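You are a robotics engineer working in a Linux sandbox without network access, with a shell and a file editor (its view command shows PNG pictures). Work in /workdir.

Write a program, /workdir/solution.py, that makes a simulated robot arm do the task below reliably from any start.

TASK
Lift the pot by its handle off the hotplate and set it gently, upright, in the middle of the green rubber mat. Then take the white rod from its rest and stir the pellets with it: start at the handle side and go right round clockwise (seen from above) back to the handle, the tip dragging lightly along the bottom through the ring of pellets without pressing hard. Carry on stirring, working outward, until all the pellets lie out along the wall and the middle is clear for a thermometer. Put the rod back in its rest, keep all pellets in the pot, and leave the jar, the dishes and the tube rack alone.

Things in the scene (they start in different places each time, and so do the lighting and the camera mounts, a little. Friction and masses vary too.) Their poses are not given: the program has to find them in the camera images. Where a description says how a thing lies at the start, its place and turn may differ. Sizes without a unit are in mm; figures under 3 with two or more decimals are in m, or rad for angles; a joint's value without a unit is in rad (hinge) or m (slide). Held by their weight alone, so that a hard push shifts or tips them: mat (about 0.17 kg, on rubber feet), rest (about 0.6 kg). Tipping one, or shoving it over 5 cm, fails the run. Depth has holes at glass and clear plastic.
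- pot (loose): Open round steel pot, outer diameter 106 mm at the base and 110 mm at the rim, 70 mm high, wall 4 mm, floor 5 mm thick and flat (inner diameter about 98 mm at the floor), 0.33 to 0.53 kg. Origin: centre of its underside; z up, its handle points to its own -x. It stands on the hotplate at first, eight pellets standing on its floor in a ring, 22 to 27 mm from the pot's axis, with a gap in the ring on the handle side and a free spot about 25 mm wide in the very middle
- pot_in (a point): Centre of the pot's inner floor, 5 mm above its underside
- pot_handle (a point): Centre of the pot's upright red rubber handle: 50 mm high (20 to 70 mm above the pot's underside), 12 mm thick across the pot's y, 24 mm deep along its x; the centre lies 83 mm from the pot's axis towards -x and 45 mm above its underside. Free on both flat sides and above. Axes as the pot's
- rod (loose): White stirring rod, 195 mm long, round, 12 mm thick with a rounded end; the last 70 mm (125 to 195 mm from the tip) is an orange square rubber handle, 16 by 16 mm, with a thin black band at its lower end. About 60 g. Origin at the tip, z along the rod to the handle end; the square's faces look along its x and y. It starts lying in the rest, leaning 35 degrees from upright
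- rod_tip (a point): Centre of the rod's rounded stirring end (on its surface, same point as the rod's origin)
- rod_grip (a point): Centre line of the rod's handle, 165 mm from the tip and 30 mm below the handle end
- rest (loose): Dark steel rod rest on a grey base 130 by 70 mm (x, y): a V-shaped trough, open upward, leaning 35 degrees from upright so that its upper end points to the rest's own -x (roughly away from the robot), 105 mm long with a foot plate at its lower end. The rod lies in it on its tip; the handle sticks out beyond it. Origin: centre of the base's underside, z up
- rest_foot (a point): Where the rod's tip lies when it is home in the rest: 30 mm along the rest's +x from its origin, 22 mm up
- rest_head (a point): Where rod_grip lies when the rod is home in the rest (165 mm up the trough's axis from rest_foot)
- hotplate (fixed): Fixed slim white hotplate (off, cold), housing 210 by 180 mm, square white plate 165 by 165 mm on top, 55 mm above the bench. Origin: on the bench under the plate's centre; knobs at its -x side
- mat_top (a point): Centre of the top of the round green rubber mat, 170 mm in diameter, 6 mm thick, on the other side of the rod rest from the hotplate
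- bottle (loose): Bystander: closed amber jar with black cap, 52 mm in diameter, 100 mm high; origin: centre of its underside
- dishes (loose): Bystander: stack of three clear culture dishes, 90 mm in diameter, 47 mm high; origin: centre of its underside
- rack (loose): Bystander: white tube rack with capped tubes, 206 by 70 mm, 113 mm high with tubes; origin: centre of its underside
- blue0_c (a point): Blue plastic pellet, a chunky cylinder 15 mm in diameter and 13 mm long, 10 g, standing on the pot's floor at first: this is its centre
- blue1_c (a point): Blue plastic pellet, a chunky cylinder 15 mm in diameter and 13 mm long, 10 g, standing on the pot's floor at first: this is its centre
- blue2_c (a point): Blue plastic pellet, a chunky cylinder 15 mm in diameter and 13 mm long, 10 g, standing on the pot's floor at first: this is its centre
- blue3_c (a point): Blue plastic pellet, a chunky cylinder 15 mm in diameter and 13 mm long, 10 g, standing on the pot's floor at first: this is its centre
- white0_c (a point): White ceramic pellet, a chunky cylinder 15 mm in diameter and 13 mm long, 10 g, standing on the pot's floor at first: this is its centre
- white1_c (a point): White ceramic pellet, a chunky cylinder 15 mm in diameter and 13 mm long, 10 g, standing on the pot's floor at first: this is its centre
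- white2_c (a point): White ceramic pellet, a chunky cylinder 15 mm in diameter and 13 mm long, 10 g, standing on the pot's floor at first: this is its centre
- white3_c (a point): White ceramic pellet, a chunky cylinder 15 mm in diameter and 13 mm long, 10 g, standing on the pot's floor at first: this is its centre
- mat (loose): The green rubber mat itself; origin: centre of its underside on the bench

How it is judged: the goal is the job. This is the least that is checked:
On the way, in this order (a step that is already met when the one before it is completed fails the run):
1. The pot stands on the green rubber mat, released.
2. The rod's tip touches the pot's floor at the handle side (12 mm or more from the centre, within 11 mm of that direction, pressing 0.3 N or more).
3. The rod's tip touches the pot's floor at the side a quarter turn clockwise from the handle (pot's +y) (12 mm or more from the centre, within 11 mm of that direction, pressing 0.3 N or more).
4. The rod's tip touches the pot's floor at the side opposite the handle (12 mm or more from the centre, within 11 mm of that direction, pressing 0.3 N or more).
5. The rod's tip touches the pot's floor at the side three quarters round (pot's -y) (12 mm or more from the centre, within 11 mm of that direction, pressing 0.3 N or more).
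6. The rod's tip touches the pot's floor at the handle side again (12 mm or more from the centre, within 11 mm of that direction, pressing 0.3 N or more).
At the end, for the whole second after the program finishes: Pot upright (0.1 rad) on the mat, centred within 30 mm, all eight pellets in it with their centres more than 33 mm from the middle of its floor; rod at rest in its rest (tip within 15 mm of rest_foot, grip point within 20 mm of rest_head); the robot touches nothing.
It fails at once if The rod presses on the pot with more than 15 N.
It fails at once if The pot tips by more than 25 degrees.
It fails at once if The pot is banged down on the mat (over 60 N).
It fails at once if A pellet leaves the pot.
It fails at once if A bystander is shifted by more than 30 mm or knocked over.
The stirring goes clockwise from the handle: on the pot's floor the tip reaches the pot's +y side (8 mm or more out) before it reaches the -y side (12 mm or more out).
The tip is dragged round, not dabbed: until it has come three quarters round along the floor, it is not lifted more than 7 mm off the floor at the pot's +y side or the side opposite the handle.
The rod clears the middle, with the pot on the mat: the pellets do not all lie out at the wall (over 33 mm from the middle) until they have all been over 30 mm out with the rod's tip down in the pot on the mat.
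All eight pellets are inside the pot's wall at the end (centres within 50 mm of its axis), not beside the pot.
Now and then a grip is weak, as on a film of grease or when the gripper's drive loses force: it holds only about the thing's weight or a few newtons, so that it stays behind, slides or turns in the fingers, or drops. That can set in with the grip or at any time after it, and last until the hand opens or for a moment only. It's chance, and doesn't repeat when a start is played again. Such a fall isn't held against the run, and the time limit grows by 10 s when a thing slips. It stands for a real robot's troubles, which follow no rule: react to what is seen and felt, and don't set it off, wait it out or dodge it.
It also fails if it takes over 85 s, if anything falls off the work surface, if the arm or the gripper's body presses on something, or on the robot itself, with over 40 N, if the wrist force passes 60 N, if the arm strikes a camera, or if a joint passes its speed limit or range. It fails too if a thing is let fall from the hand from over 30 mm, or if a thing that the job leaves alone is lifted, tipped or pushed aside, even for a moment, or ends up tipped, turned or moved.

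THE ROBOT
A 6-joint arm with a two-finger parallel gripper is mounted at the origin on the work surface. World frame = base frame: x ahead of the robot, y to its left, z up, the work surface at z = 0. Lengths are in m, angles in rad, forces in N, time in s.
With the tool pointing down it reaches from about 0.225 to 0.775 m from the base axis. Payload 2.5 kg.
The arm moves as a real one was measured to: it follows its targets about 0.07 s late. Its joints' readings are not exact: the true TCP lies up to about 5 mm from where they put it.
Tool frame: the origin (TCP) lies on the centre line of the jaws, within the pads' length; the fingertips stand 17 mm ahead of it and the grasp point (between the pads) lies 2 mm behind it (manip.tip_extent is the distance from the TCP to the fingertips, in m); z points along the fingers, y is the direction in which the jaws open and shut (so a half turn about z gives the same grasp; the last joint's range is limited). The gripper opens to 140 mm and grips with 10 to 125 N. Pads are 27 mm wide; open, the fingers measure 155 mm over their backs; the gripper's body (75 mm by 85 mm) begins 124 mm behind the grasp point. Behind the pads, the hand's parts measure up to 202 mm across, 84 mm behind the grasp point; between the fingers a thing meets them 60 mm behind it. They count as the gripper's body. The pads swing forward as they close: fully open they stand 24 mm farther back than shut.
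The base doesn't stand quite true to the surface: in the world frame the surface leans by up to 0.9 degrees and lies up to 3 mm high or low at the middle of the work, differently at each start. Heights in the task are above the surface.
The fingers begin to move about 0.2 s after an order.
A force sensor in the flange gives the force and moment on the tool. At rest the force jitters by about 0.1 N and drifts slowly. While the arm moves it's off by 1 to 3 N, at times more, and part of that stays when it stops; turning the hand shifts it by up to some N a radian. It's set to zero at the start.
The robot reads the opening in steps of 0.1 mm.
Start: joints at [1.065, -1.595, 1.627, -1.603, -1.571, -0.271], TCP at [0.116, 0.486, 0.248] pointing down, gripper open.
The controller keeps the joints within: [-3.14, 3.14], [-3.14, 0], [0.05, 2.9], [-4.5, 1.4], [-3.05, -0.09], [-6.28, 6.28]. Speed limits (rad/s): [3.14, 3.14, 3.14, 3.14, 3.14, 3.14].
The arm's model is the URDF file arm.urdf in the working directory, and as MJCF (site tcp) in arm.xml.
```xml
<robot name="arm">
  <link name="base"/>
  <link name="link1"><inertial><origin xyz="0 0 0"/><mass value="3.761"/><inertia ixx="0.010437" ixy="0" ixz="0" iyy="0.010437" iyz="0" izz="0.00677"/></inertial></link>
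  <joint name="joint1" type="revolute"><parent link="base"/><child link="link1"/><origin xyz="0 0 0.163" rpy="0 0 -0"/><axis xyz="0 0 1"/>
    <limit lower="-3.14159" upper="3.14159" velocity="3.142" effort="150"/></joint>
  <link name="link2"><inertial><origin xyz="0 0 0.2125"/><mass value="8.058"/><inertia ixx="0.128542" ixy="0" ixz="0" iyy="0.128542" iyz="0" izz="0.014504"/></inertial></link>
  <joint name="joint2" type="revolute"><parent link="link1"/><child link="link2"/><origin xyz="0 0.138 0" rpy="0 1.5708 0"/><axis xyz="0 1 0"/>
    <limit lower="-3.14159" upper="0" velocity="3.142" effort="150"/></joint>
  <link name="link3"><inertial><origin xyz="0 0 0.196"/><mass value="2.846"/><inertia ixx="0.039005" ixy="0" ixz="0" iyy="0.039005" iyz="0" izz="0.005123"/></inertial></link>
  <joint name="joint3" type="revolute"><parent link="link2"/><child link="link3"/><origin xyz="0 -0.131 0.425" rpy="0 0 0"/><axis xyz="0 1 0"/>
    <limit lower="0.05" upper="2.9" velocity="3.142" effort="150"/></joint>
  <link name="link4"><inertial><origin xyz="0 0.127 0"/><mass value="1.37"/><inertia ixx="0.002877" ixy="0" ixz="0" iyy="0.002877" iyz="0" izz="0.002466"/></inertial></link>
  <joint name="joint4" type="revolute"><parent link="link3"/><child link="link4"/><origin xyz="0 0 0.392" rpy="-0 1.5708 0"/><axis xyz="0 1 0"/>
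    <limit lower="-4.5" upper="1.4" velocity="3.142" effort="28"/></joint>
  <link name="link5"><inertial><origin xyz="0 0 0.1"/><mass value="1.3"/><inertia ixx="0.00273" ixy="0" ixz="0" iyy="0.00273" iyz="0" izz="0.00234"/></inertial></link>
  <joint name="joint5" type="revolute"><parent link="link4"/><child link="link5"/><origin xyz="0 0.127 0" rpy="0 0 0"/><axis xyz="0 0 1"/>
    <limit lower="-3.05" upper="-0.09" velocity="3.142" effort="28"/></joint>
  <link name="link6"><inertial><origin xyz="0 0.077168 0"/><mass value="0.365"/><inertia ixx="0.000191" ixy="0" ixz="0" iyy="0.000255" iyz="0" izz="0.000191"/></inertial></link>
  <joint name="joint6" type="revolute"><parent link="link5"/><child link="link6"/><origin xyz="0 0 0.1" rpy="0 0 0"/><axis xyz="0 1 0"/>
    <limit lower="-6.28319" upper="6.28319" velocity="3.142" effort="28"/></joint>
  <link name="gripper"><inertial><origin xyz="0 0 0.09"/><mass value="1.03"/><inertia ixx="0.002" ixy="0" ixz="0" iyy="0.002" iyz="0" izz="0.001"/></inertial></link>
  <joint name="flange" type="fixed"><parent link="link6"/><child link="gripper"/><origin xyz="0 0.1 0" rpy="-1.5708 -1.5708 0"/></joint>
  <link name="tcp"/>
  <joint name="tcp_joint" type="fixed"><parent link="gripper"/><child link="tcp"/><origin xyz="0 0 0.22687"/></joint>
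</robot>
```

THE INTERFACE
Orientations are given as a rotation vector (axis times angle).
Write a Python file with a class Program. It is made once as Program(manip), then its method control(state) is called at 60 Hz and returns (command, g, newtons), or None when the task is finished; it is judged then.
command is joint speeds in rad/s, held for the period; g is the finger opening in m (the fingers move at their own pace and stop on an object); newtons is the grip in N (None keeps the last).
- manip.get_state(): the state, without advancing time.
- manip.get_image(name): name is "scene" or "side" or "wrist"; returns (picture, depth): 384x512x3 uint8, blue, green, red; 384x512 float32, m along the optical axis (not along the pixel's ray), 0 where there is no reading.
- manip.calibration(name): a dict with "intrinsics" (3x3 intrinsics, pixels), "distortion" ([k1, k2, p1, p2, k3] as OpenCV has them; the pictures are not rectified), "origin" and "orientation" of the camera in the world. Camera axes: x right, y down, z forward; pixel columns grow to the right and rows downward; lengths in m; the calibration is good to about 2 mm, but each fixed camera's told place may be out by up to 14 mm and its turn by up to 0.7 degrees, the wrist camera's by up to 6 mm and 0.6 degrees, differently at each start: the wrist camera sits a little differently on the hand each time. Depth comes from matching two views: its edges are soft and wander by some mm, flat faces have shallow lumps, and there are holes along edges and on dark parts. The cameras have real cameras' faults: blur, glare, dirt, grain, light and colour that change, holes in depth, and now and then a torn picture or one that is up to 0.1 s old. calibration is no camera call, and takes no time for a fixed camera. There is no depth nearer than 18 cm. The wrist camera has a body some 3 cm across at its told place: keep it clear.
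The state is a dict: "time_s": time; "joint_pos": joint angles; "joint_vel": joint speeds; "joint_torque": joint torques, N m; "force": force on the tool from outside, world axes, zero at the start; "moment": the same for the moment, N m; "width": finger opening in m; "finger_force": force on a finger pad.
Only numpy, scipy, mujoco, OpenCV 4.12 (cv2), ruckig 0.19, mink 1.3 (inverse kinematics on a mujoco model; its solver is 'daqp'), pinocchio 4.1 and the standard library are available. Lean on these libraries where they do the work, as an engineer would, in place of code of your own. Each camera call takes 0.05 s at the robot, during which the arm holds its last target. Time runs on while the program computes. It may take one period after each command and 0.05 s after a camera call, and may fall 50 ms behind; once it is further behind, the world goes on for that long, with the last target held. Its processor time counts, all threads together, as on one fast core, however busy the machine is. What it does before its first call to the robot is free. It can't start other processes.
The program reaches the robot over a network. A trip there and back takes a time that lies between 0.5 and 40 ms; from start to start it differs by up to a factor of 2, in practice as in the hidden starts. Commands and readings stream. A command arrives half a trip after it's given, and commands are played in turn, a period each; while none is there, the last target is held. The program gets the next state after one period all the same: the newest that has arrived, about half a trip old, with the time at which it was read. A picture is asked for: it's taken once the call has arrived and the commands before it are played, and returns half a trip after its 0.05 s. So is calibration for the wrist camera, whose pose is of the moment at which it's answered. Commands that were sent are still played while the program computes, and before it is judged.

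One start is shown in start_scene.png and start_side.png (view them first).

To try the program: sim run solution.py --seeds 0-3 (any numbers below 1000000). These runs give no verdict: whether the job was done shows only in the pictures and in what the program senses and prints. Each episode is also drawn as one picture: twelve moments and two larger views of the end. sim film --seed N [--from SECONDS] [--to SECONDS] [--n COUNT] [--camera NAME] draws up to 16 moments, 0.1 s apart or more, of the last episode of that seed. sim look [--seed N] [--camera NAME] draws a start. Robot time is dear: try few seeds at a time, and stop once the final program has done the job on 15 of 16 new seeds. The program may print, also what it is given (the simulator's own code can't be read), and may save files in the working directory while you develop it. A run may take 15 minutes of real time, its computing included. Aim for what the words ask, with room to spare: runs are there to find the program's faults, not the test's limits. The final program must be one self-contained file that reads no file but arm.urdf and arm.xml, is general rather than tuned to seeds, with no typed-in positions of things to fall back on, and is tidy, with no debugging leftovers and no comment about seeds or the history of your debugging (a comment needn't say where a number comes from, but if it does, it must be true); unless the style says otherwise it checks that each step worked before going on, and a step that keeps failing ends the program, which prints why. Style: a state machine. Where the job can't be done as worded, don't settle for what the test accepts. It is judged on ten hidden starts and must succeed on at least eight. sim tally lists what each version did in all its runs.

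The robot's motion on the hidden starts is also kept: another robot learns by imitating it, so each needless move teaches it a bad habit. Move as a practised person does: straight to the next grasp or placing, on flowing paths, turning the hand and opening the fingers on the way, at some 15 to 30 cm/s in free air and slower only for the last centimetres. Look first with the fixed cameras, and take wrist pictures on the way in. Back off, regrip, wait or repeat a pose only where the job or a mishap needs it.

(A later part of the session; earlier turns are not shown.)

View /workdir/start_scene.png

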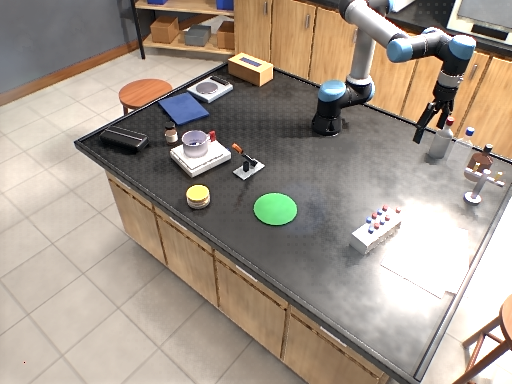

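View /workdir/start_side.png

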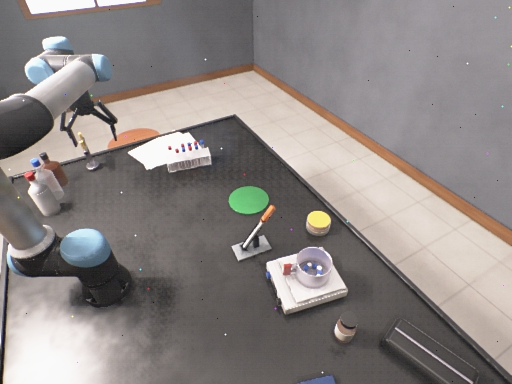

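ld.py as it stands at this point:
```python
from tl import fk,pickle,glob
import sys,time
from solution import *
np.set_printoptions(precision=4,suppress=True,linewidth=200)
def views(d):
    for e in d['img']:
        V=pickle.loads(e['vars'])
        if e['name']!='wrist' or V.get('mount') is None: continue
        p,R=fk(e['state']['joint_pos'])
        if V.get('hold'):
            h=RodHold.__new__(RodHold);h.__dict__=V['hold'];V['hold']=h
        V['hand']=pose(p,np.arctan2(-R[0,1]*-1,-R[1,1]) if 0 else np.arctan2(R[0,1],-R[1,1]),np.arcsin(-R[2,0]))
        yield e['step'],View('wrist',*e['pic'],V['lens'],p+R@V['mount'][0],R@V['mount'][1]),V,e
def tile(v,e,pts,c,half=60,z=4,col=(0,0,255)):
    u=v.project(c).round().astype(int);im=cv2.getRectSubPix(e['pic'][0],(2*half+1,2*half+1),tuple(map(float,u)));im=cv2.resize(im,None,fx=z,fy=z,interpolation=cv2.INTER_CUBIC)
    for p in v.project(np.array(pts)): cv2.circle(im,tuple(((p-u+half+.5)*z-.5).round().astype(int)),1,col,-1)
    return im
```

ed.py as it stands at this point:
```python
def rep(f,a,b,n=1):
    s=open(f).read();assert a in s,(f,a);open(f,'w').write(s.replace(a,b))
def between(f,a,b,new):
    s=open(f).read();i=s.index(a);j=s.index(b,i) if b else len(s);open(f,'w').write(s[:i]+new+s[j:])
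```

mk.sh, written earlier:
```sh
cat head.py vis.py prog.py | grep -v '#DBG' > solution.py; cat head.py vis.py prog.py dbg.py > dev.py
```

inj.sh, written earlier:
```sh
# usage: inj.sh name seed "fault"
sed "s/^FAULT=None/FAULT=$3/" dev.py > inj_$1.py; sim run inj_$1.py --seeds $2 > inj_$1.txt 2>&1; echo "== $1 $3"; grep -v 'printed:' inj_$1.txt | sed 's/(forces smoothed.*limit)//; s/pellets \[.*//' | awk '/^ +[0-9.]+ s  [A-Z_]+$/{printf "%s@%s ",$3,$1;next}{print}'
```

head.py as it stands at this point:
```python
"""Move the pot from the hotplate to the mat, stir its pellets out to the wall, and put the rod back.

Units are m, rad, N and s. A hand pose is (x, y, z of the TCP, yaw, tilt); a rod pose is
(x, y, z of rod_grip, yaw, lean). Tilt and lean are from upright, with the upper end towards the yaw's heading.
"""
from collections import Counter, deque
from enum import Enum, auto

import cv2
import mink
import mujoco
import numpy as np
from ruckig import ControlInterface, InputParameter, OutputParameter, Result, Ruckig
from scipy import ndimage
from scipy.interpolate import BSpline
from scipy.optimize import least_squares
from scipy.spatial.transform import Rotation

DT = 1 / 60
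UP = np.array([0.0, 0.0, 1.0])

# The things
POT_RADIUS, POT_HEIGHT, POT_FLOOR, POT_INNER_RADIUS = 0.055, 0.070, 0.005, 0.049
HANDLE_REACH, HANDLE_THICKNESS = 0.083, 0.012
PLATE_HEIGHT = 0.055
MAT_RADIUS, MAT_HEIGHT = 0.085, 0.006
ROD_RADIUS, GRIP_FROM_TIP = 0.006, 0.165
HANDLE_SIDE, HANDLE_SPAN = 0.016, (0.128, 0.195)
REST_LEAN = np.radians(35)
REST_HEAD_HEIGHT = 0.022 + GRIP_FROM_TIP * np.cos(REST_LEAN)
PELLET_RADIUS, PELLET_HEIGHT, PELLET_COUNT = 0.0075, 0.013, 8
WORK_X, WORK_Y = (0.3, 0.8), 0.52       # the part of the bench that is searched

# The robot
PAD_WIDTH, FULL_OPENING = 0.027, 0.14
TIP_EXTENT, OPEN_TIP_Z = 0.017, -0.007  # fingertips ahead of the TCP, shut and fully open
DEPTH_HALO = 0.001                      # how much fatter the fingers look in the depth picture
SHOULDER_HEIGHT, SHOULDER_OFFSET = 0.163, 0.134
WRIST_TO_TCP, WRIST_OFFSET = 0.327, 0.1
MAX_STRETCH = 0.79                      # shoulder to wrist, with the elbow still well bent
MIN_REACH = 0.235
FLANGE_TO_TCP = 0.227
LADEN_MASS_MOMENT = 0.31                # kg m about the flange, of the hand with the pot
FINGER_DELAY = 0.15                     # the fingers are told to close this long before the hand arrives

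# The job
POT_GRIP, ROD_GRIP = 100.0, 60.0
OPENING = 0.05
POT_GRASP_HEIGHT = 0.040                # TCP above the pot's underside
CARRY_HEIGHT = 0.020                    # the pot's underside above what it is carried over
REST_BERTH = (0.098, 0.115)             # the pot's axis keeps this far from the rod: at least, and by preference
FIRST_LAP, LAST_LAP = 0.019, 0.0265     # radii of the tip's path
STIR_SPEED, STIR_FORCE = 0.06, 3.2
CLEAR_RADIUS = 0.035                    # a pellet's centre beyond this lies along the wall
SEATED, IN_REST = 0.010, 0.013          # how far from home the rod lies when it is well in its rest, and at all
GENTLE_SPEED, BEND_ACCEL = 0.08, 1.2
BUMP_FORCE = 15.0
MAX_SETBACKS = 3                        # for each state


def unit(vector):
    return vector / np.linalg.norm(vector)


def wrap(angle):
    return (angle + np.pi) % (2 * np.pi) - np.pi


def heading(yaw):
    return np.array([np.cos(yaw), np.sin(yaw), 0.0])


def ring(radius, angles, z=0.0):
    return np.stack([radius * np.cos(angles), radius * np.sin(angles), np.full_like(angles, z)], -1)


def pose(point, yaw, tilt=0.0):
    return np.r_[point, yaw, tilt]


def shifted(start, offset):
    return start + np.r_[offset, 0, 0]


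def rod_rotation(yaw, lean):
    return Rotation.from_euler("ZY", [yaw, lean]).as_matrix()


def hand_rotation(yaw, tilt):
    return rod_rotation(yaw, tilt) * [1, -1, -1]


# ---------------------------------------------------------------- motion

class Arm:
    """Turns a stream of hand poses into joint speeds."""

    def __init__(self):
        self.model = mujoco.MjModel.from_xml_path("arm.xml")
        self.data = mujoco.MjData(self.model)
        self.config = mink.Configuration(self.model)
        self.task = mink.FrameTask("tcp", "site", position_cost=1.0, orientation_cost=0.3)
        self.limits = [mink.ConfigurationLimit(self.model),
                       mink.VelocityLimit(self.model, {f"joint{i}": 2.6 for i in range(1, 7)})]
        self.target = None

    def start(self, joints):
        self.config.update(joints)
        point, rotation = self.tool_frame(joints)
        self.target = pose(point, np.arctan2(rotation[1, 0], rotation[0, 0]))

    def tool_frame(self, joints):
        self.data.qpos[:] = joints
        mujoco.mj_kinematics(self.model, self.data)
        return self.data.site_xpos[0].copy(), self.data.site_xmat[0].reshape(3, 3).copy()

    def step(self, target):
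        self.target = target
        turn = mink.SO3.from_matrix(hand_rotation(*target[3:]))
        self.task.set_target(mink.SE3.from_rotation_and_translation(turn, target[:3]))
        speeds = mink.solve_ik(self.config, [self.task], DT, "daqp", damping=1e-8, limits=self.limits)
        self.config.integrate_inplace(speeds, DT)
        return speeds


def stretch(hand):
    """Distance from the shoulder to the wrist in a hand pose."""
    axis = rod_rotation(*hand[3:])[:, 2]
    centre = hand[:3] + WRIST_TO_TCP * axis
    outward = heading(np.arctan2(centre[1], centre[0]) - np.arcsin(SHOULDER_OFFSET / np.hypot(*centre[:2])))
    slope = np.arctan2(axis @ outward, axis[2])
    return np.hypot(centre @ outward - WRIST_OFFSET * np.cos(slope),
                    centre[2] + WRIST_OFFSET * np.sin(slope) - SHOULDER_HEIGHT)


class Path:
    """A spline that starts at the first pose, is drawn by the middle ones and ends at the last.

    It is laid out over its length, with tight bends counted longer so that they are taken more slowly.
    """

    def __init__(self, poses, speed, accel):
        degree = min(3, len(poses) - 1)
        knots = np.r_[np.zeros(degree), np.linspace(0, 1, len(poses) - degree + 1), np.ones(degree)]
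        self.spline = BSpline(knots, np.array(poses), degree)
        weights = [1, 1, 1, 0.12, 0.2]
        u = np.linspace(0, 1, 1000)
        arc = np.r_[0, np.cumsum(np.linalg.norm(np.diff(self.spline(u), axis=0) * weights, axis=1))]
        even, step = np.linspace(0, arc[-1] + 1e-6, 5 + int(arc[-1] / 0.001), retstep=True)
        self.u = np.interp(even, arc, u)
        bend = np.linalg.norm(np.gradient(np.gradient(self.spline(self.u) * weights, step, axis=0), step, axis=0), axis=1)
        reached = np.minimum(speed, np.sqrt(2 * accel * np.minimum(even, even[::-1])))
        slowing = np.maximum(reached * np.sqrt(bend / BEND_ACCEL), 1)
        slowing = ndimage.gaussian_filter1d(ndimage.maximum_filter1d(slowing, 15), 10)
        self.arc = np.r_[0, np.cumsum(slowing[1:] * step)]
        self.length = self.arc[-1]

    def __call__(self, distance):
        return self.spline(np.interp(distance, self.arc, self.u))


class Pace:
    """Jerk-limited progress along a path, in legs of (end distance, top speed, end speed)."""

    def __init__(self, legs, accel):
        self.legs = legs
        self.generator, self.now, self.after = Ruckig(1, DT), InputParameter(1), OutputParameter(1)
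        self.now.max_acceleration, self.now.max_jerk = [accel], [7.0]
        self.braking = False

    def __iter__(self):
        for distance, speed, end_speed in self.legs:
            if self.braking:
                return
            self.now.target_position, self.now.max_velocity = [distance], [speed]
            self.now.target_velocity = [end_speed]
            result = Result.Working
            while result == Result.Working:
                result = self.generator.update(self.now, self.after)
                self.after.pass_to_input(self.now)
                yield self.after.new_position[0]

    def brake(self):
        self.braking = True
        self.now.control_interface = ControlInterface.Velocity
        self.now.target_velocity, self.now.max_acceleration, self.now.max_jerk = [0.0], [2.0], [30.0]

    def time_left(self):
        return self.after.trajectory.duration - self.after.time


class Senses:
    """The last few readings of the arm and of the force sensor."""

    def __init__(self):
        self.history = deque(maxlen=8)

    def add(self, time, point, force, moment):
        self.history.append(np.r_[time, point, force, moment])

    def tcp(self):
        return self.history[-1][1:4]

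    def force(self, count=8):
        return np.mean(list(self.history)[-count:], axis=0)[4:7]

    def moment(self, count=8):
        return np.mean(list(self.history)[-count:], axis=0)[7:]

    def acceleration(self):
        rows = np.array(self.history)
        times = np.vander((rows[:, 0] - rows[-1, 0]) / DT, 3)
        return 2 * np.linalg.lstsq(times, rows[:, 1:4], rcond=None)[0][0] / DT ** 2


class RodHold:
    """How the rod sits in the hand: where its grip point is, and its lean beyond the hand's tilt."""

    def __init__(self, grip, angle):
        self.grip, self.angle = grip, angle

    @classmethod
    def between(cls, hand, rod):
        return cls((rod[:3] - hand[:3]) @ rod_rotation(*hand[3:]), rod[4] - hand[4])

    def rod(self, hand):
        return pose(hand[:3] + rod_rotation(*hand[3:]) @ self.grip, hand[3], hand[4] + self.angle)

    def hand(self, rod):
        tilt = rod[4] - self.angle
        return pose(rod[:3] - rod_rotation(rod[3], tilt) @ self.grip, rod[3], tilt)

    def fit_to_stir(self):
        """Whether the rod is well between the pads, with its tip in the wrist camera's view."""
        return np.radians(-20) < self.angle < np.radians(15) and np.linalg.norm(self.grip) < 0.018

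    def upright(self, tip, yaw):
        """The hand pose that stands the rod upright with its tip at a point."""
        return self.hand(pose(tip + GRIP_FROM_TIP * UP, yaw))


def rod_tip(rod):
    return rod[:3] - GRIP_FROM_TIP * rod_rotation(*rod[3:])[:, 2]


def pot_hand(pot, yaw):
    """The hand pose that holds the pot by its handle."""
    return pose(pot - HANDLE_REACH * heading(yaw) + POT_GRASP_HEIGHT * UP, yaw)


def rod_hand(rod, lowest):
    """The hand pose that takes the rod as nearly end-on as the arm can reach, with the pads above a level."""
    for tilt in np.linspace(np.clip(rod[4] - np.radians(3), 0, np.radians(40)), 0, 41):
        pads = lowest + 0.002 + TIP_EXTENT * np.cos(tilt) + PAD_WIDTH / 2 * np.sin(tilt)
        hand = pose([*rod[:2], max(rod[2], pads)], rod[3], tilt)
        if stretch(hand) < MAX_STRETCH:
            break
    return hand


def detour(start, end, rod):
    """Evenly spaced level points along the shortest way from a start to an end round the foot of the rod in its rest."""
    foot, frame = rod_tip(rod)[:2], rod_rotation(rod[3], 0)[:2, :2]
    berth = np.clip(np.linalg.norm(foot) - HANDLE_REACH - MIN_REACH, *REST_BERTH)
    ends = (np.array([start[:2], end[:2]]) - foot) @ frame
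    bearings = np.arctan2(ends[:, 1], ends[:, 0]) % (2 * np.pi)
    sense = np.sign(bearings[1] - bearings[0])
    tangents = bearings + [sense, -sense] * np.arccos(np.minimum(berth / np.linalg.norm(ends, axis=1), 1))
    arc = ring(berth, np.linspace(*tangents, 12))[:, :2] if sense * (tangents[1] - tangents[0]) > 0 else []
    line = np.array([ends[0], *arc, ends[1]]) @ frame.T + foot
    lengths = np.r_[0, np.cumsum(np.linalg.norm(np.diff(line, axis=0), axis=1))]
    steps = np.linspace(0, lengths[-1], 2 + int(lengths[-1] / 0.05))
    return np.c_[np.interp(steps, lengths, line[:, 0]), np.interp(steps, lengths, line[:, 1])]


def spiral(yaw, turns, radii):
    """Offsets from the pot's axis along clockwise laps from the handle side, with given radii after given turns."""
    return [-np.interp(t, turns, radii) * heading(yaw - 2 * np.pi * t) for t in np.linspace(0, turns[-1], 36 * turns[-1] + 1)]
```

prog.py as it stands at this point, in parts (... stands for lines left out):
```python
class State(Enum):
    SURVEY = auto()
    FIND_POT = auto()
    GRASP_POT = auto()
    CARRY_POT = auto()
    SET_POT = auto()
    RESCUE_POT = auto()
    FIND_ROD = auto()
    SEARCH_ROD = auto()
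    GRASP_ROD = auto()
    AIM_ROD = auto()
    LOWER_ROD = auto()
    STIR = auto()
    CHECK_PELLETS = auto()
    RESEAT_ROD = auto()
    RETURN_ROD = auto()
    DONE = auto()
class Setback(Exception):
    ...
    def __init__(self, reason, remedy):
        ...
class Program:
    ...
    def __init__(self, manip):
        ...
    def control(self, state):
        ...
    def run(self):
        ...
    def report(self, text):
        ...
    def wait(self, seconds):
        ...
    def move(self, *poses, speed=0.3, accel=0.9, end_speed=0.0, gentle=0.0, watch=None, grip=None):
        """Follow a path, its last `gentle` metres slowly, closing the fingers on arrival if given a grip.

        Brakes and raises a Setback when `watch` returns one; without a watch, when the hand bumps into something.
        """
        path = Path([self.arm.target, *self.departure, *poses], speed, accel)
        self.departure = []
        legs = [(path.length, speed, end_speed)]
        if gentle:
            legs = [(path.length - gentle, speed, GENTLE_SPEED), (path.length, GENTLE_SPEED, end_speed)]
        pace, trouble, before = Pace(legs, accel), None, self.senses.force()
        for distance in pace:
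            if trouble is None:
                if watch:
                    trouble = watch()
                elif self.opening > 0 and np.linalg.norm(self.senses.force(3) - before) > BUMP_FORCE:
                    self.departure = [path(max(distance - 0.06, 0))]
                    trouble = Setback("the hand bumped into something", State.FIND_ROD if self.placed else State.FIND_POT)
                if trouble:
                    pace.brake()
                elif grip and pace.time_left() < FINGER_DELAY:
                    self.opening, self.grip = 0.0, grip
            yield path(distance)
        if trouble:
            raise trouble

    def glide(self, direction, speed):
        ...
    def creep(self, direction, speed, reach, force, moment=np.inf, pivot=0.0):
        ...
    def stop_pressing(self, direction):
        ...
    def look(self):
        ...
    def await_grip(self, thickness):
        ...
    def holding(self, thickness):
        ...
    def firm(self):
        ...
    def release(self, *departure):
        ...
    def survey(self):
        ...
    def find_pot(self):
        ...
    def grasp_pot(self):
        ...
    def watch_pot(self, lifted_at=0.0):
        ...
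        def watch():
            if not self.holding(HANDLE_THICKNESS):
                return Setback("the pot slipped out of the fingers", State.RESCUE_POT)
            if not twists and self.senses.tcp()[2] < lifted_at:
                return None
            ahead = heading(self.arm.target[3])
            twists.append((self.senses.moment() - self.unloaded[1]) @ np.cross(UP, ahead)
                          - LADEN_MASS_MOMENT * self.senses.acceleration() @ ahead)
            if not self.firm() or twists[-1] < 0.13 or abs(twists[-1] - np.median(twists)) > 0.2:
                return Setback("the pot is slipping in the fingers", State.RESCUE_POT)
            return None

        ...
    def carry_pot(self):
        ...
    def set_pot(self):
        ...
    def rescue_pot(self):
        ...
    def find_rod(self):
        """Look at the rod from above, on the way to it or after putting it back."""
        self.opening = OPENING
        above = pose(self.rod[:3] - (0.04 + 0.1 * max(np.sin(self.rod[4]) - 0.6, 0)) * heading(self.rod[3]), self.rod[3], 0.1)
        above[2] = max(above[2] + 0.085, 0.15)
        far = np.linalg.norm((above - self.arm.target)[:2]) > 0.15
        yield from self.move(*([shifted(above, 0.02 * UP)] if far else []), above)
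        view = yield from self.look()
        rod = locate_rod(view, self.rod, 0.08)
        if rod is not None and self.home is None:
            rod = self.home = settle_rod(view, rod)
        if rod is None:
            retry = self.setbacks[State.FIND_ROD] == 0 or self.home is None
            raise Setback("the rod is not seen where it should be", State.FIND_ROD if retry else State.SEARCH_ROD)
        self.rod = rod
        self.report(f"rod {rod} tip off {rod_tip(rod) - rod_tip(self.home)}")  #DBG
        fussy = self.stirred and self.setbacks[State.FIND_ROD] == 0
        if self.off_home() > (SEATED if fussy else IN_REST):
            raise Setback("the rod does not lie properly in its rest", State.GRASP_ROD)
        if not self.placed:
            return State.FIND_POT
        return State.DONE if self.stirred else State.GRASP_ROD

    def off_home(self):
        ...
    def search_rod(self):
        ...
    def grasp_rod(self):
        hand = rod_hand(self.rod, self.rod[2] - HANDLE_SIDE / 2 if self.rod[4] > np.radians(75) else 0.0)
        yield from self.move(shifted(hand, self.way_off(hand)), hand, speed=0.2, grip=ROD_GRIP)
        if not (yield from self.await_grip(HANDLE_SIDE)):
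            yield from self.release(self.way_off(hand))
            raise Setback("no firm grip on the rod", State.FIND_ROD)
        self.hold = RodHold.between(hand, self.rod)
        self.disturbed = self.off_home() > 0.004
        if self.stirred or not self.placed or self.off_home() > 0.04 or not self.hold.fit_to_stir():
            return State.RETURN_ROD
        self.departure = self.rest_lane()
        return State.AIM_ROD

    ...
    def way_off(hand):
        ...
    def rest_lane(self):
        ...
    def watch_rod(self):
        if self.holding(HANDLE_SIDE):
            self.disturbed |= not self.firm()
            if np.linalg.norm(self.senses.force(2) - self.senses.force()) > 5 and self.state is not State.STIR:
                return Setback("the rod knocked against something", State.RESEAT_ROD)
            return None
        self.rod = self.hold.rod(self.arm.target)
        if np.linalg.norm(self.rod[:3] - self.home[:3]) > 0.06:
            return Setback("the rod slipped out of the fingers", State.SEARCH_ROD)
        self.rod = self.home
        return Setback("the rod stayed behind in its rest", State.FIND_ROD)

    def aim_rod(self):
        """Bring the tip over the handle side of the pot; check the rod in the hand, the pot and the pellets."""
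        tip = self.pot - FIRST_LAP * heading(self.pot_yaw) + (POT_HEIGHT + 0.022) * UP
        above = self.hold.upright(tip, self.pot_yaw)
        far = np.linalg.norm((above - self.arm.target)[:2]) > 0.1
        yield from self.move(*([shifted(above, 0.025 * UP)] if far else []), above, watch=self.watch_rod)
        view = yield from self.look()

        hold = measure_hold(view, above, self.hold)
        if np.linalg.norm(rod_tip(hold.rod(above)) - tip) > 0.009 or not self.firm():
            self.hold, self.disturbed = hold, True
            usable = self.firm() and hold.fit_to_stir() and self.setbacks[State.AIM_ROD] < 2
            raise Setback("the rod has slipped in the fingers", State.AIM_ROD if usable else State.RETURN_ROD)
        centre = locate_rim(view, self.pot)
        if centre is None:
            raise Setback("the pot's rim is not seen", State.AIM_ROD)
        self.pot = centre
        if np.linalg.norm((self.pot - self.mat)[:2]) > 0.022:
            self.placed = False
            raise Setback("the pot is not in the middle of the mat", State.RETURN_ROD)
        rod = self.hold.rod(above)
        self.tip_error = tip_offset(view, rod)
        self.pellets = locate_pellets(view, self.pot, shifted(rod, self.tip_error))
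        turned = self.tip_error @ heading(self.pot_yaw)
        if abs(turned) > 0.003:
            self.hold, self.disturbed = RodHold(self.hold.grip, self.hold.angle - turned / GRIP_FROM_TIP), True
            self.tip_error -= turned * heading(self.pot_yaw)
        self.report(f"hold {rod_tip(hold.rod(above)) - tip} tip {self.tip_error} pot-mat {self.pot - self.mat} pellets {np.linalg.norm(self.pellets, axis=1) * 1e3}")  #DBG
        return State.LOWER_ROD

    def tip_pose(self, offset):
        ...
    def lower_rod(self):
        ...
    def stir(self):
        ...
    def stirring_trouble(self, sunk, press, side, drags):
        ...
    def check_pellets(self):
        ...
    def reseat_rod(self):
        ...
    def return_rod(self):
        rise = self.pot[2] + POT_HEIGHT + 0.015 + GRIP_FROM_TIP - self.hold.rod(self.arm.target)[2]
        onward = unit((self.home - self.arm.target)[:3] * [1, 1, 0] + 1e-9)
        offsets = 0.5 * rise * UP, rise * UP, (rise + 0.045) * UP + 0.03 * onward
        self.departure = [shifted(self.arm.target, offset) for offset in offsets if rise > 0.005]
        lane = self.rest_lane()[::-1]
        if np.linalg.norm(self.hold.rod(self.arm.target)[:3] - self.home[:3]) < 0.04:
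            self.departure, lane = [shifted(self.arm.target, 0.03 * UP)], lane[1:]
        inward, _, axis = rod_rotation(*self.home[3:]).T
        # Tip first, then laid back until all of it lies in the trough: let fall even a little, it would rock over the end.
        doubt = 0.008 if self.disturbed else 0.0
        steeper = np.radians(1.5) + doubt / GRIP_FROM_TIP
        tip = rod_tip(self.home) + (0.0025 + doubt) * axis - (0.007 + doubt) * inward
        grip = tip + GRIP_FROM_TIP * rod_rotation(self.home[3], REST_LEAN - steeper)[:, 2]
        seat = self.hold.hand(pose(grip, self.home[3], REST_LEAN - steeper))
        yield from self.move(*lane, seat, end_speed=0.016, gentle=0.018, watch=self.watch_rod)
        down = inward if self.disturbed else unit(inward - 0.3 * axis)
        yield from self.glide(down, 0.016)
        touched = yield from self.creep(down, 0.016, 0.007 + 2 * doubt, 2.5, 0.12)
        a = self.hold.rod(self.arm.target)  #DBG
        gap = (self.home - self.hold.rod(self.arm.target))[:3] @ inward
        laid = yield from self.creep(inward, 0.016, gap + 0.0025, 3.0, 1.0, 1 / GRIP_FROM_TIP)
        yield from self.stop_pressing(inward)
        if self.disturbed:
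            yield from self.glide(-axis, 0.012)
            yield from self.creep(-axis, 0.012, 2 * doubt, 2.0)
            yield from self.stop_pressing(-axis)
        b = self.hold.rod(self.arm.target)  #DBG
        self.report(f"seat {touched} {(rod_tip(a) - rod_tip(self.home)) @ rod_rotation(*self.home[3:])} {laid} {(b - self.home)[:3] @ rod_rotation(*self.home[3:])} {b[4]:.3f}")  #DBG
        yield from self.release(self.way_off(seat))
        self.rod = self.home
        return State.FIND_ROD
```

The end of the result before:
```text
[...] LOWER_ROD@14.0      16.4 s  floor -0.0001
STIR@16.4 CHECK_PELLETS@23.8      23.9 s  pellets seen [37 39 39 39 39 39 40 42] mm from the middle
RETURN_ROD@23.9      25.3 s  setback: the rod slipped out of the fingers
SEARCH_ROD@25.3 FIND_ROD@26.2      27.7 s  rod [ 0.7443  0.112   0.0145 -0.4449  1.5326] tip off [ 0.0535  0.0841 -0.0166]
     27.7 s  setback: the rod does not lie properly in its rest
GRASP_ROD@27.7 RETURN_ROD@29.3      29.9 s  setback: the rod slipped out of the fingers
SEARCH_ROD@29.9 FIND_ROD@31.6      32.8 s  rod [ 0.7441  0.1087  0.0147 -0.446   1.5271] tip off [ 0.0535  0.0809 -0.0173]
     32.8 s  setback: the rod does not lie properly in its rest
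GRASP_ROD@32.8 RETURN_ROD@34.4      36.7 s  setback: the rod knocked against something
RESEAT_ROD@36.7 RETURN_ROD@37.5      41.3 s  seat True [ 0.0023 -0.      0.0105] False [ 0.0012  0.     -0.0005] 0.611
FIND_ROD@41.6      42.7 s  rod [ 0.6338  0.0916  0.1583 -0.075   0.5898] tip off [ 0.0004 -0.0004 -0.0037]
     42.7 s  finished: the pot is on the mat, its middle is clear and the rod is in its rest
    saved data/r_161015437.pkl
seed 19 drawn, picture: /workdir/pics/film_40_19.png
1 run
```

```bash
cd /workdir; python pl.py data/r_161015437.pkl 28.5 38; cat > a18.py <<'E'
from ld import *
for f in sys.argv[1:]:
    d=pickle.load(open(f,'rb'));print(f,[(round(l[0]['time_s'],1),l[2],int(np.abs(l[0]['joint_vel']).argmax()),round(float(np.abs(l[0]['joint_vel']).max()),1)) for l in d['log'][::6] if np.abs(l[0]['joint_vel']).max()>2.2], 'min elbow',min(l[0]['joint_pos'][2] for l in d['log']))
E
python a18.py data/r_*; sim film --seed 19 --from 34.4 --to 37.4 --n 12 --camera side
```

View /workdir/m.png

```text
data/r_160916441.pkl [] min elbow 0.6946680000000001
data/r_160934860.pkl [(19.5, 'RETURN_ROD', 2, 2.2), (19.6, 'RETURN_ROD', 2, 2.6), (19.7, 'RETURN_ROD', 2, 2.6), (19.8, 'RETURN_ROD', 2, 2.6), (19.9, 'RETURN_ROD', 2, 2.6), (20.0, 'RETURN_ROD', 2, 2.6), (20.1, 'RETURN_ROD', 3, 2.6)] min elbow 0.049728
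data/r_161015437.pkl [(35.0, 'RETURN_ROD', 2, 2.3), (36.0, 'RETURN_ROD', 2, 2.6), (36.1, 'RETURN_ROD', 2, 2.6), (36.2, 'RETURN_ROD', 2, 2.6), (36.3, 'RETURN_ROD', 2, 2.6), (36.4, 'RETURN_ROD', 2, 2.6), (36.5, 'RETURN_ROD', 2, 2.6), (36.6, 'RETURN_ROD', 3, 2.2), (42.2, 'FIND_ROD', 3, 2.4)] min elbow 0.04974
picture: /workdir/pics/part_3_19.png
```

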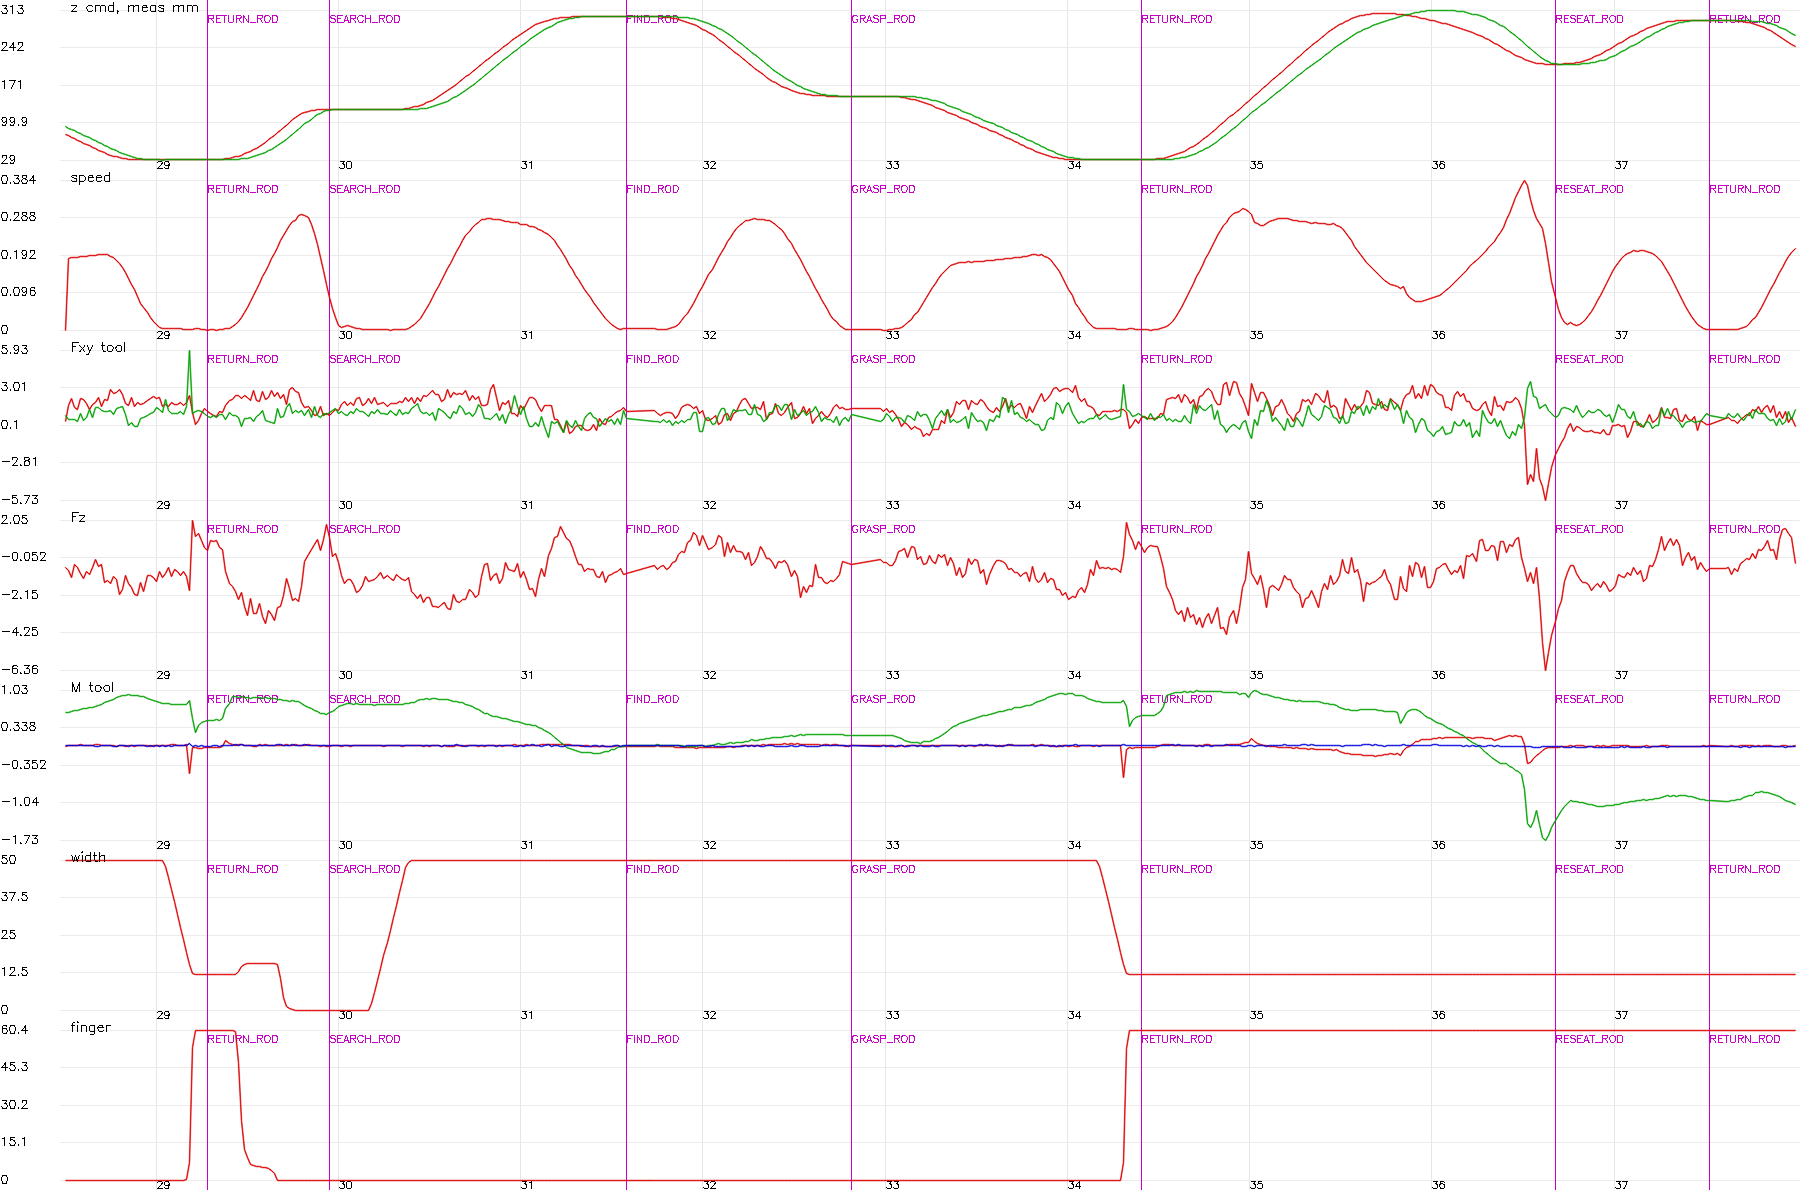

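```bash
cd /workdir; python - <<'E'
from ed import *
rep('head.py','mink.ConfigurationLimit(self.model),','mink.ConfigurationLimit(self.model, min_distance_from_limits=0.08),')
rep('head.py','''class Path:''','''def reachable(hand):
    """The hand pose, with its tilt eased as far as the arm needs to reach it."""
    for tilt in np.arange(hand[4], hand[4] - 0.8, -0.01):
        eased = pose(hand[:3], hand[3], tilt)
        if stretch(eased) < MAX_STRETCH:
            break
    return eased


class Path:''')
between('head.py','    for tilt in np.linspace(np.clip(rod[4]','def detour','''    hand = reachable(pose(rod[:3], rod[3], min(rod[4] - np.radians(3), np.radians(40))))
    hand[2] = max(hand[2], lowest + 0.002 + TIP_EXTENT * np.cos(hand[4]) + PAD_WIDTH / 2 * abs(np.sin(hand[4])))
    return reachable(hand)


''')
rep('head.py','[1, 1, 1, 0.12, 0.2]','[1, 1, 1, 0.14, 0.25]')
rep('prog.py','''        path = Path([self.arm.target, *self.departure, *poses], speed, accel)''','''        via = [reachable(hand) for hand in (*self.departure, *poses[:-1])]
        path = Path([self.arm.target, *via, poses[-1]], speed, accel)''')
rep('prog.py','''            if not twists and self''','''            if not self.firm():
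                return Setback("the grip on the pot has weakened", State.RESCUE_POT)
            if not twists and self''')
rep('prog.py','if not self.firm() or twists[-1]','if twists[-1]')
rep('prog.py','''            self.disturbed |= not self.firm()
''','''            self.disturbed |= not self.firm()
            if not self.firm() and self.state is State.AIM_ROD:
                return Setback("the grip on the rod has weakened", State.STEADY_ROD)
''')
rep('prog.py','    AIM_ROD = auto()','    STEADY_ROD = auto()\n    AIM_ROD = auto()')
rep('prog.py','''    def aim_rod(self):''','''    def steady_rod(self):
        """Having stopped for a weak grip: go on if it is firm again, else lay the rod back to grip it afresh."""
        yield from self.wait(0.1)
        if not self.holding(HANDLE_SIDE):
            raise self.watch_rod()
        if not self.firm():
            return State.RETURN_ROD
        self.departure = [hand for hand in self.rest_lane()[1:] if hand[2] > self.arm.target[2] + 0.01]
        return State.AIM_ROD

    def aim_rod(self):''')
between('prog.py','        rise = self.pot[2] + POT_HEIGHT + 0.015','        inward, _, axis','''        """Lay the rod in its rest, from wherever it is held."""
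        grip = self.hold.rod(self.arm.target)[:3]
        lane = self.rest_lane()[::-1]
        if np.linalg.norm(grip - self.home[:3]) < 0.07:
            lane = lane[1:]
            if self.off_home() > SEATED:
                self.departure = [shifted(self.arm.target, 0.03 * UP)]
        else:
            rise = self.pot[2] + POT_HEIGHT + 0.015 + GRIP_FROM_TIP - grip[2]
            offsets = 0.5 * rise * UP, rise * UP, (rise + 0.045) * UP + 0.03 * unit((self.home[:3] - grip) * [1, 1, 0])
            self.departure = [shifted(self.arm.target, offset) for offset in offsets if rise > 0.005]
''')
rep('prog.py','''        if not self.placed:
            return State.FIND_POT
''','''        if self.off_home() < 0.005:
            self.rod = self.home
        if not self.placed:
            return State.FIND_POT
''')
rep('prog.py','self.disturbed = self.off_home() > 0.004','self.disturbed = self.rod is not self.home')
E
sh mk.sh; mv data/r_* old/
sh inj.sh a 20 "('AIM_ROD',0.0,99,0.0159)" > o1 & sh inj.sh b 21 "('CARRY_POT',0.0,99,0.0121)" > o2 & sh inj.sh c 22 "('CARRY_POT',0.7,99,0.012)" > o3 & sh inj.sh d 19 "('RETURN_ROD',0.9,0.3,0.03)" > o4; wait; cat o1 o2 o3 o4; python a18.py data/r_*
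```

```text
== a ('AIM_ROD',0.0,99,0.0159)
seed 20: ran (44.24 s, 0.42 s of it while the program computed)
  peaks : {'wrist_N': 7.53, 'joint_speed': 0.33}
SURVEY@0.0 FIND_POT@0.3 GRASP_POT@3.3 CARRY_POT@4.5       5.9 s  setback: the pot is slipping in the fingers
RESCUE_POT@5.9 FIND_POT@8.6 GRASP_POT@9.5 CARRY_POT@10.7 SET_POT@12.7 FIND_ROD@14.8      16.6 s  rod [ 0.5496  0.119   0.1549 -0.0752  0.6108] tip off [0. 0. 0.]
GRASP_ROD@16.6 AIM_ROD@18.2      18.7 s  setback: the grip on the rod has weakened
STEADY_ROD@18.7 RETURN_ROD@18.8      22.1 s  seat True [ 0.0023 -0.      0.0105] False [ 0.001  -0.     -0.0003] 0.611
FIND_ROD@22.4      23.5 s  rod [ 0.5508  0.1193  0.1556 -0.0708  0.6372] tip off [-0.0024  0.0001  0.0033]
GRASP_ROD@23.5 AIM_ROD@25.0      26.7 s  hold [-0.0043  0.      0.0001] tip [0.     0.0004 0.    ] pot-mat [-0.0013  0.0012  0.0005] 
LOWER_ROD@26.7      29.2 s  floor -0.0012
STIR@29.2 CHECK_PELLETS@36.6      36.7 s  pellets seen [38 38 38 39 39 40 40 42] mm from the middle
RETURN_ROD@36.7      41.4 s  seat True [ 0.0023 -0.      0.0105] True [-0.0026 -0.     -0.    ] 0.590
FIND_ROD@41.7      42.7 s  rod [ 0.5478  0.1191  0.1528 -0.0805  0.617 ] tip off [-0.0027  0.0007 -0.0015]
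     42.7 s  finished: the pot is on the mat, its middle is clear and the rod is in its rest
    saved data/r_162101696.pkl
seed 20 drawn, picture: /workdir/pics/film_43_20.png
1 run
== b ('CARRY_POT',0.0,99,0.0121)
seed 21: ran (50.43 s, 0.57 s of it while the program computed)
  peaks : {'wrist_N': 6.06, 'joint_speed': 0.37}
SURVEY@0.0 FIND_POT@0.3 GRASP_POT@2.5 CARRY_POT@3.7       4.2 s  setback: the grip on the pot has weakened
RESCUE_POT@4.2 FIND_POT@5.2 GRASP_POT@6.1 CARRY_POT@7.3 SET_POT@10.2 FIND_ROD@12.3      14.1 s  rod [ 0.5413 -0.0785  0.1604  0.1989  0.6113] tip off [0. 0. 0.]
GRASP_ROD@14.1 AIM_ROD@15.7      17.3 s  hold [-0.0044  0.     -0.0039] tip [-0.0028  0.0004  0.    ] pot-mat [ 0.0009 -0.0001 -0.0006] 
LOWER_ROD@17.3      19.0 s  floor 0.0008
STIR@19.0 CHECK_PELLETS@26.5      26.5 s  pellets seen [37 39 40 40 40 40 40 42] mm from the middle
RETURN_ROD@26.5      29.5 s  seat True [ 0.0019 -0.     -0.0002] True [-0.0007 -0.     -0.0002] 0.604
FIND_ROD@29.7      30.8 s  rod [ 0.5408 -0.0788  0.1586  0.2026  0.6788] tip off [-0.0091 -0.0024  0.0049]
     30.8 s  setback: the rod does not lie properly in its rest
GRASP_ROD@30.8 RETURN_ROD@32.4      35.6 s  seat True [-0.0062  0.      0.0105] True [-0.0099  0.     -0.0019] 0.598
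FIND_ROD@35.8      36.9 s  rod [ 0.5366 -0.0809  0.14    0.1704  0.808 ] tip off [-0.0295 -0.0039  0.0007]
     36.9 s  setback: the rod does not lie properly in its rest
GRASP_ROD@36.9 RETURN_ROD@38.6      41.7 s  seat True [0.0002 0.     0.0105] True [-0.0105  0.     -0.0002] 0.556
FIND_ROD@42.0      42.9 s  rod [ 0.5367 -0.0813  0.1407  0.1695  0.8066] tip off [-0.0292 -0.0042  0.0012]
     42.9 s  setback: the rod does not lie properly in its rest
GRASP_ROD@42.9 RETURN_ROD@44.7      47.7 s  seat True [-0.0001  0.      0.0105] True [-0.0107  0.      0.0003] 0.556
FIND_ROD@47.9      48.9 s  rod [ 0.5365 -0.082   0.1403  0.1609  0.8064] tip off [-0.0296 -0.0039  0.0008]
     48.9 s  giving up, FIND_ROD keeps failing: the rod does not lie properly in its rest
    saved data/r_162239769.pkl
seed 21 drawn, picture: /workdir/pics/film_44_21.png
1 run
== c ('CARRY_POT',0.7,99,0.012)
seed 22: ran (33.04 s, 0.33 s of it while the program computed)
  peaks : {'wrist_N': 6.1, 'joint_speed': 0.46}
SURVEY@0.0 FIND_POT@0.3 GRASP_POT@3.5 CARRY_POT@4.7       5.1 s  setback: the grip on the pot has weakened
RESCUE_POT@5.1 FIND_POT@6.1 GRASP_POT@7.0 CARRY_POT@8.2 SET_POT@10.7 FIND_ROD@12.8      14.6 s  rod [ 0.6323  0.048   0.1557 -0.0105  0.6106] tip off [0. 0. 0.]
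GRASP_ROD@14.6 AIM_ROD@16.2      17.9 s  hold [0. 0. 0.] tip [-0.0006  0.001   0.    ] pot-mat [0.0003 0.0005 0.0004] 
LOWER_ROD@17.9      19.7 s  floor -0.0000
STIR@19.7 CHECK_PELLETS@27.1      27.2 s  pellets seen [37 39 39 39 41 42 42 42] mm from the middle
RETURN_ROD@27.2      30.2 s  seat True [ 0.0019 -0.     -0.0002] True [ 0.0001 -0.     -0.0002] 0.609
FIND_ROD@30.5      31.5 s  rod [ 0.6324  0.0486  0.1561 -0.0011  0.6082] tip off [ 0.0004 -0.0003  0.0002]
     31.5 s  finished: the pot is on the mat, its middle is clear and the rod is in its rest
    saved data/r_162042573.pkl
seed 22 drawn, picture: /workdir/pics/film_42_22.png
1 run
== d ('RETURN_ROD',0.9,0.3,0.03)
seed 19: ran (48.38 s, 0.71 s of it while the program computed)
  peaks : {'wrist_N': 5.98, 'joint_speed': 0.63}
SURVEY@0.0 FIND_POT@0.3 GRASP_POT@3.3 CARRY_POT@4.5 SET_POT@7.0 FIND_ROD@9.1      11.0 s  rod [ 0.6365  0.0924  0.1593 -0.0664  0.6101] tip off [0. 0. 0.]
GRASP_ROD@11.0 AIM_ROD@12.6      14.3 s  hold [ 0.0004  0.     -0.004 ] tip [ 0.0007 -0.0003  0.    ] pot-mat [0.0005 0.0002 0.0006] 
LOWER_ROD@14.3      16.2 s  floor -0.0011
STIR@16.2      16.6 s  setback: the rod slides in the fingers
RESEAT_ROD@16.6 RETURN_ROD@17.5      18.9 s  setback: the rod slipped out of the fingers
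SEARCH_ROD@18.9 FIND_ROD@20.0      21.4 s  rod [ 0.6803  0.1094  0.0127 -0.6035  1.5388] tip off [ 0.0024  0.1044 -0.0166]
     21.4 s  setback: the rod does not lie properly in its rest
GRASP_ROD@21.4 RETURN_ROD@23.3      28.4 s  seat True [0.0015 0.     0.0105] True [-0.0003 -0.      0.0003] 0.607
FIND_ROD@28.7      29.6 s  rod [ 0.6367  0.0913  0.1594 -0.0737  0.6126] tip off [-0.0001 -0.0004  0.0004]
GRASP_ROD@29.6 AIM_ROD@31.2      33.0 s  hold [0. 0. 0.] tip [-0.     -0.0003  0.    ] pot-mat [0.0006 0.0001 0.0006] 
LOWER_ROD@33.0      35.0 s  floor -0.0019
STIR@35.0 CHECK_PELLETS@42.4      42.5 s  pellets seen [37 38 38 39 39 40 40 42] mm from the middle
RETURN_ROD@42.5      45.5 s  seat True [ 0.0019  0.     -0.0002] True [ 0.      0.     -0.0002] 0.607
FIND_ROD@45.8      46.9 s  rod [ 0.6364  0.091   0.1572 -0.0794  0.6136] tip off [-0.0005 -0.0002 -0.0018]
     46.9 s  finished: the pot is on the mat, its middle is clear and the rod is in its rest
    saved data/r_162137792.pkl
seed 19 drawn, picture: /workdir/pics/film_41_19.png
1 run
data/r_162042573.pkl [] min elbow 0.60114
data/r_162101696.pkl [] min elbow 0.9896400000000001
data/r_162137792.pkl [] min elbow 0.534756
data/r_162239769.pkl [] min elbow 1.003536
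```

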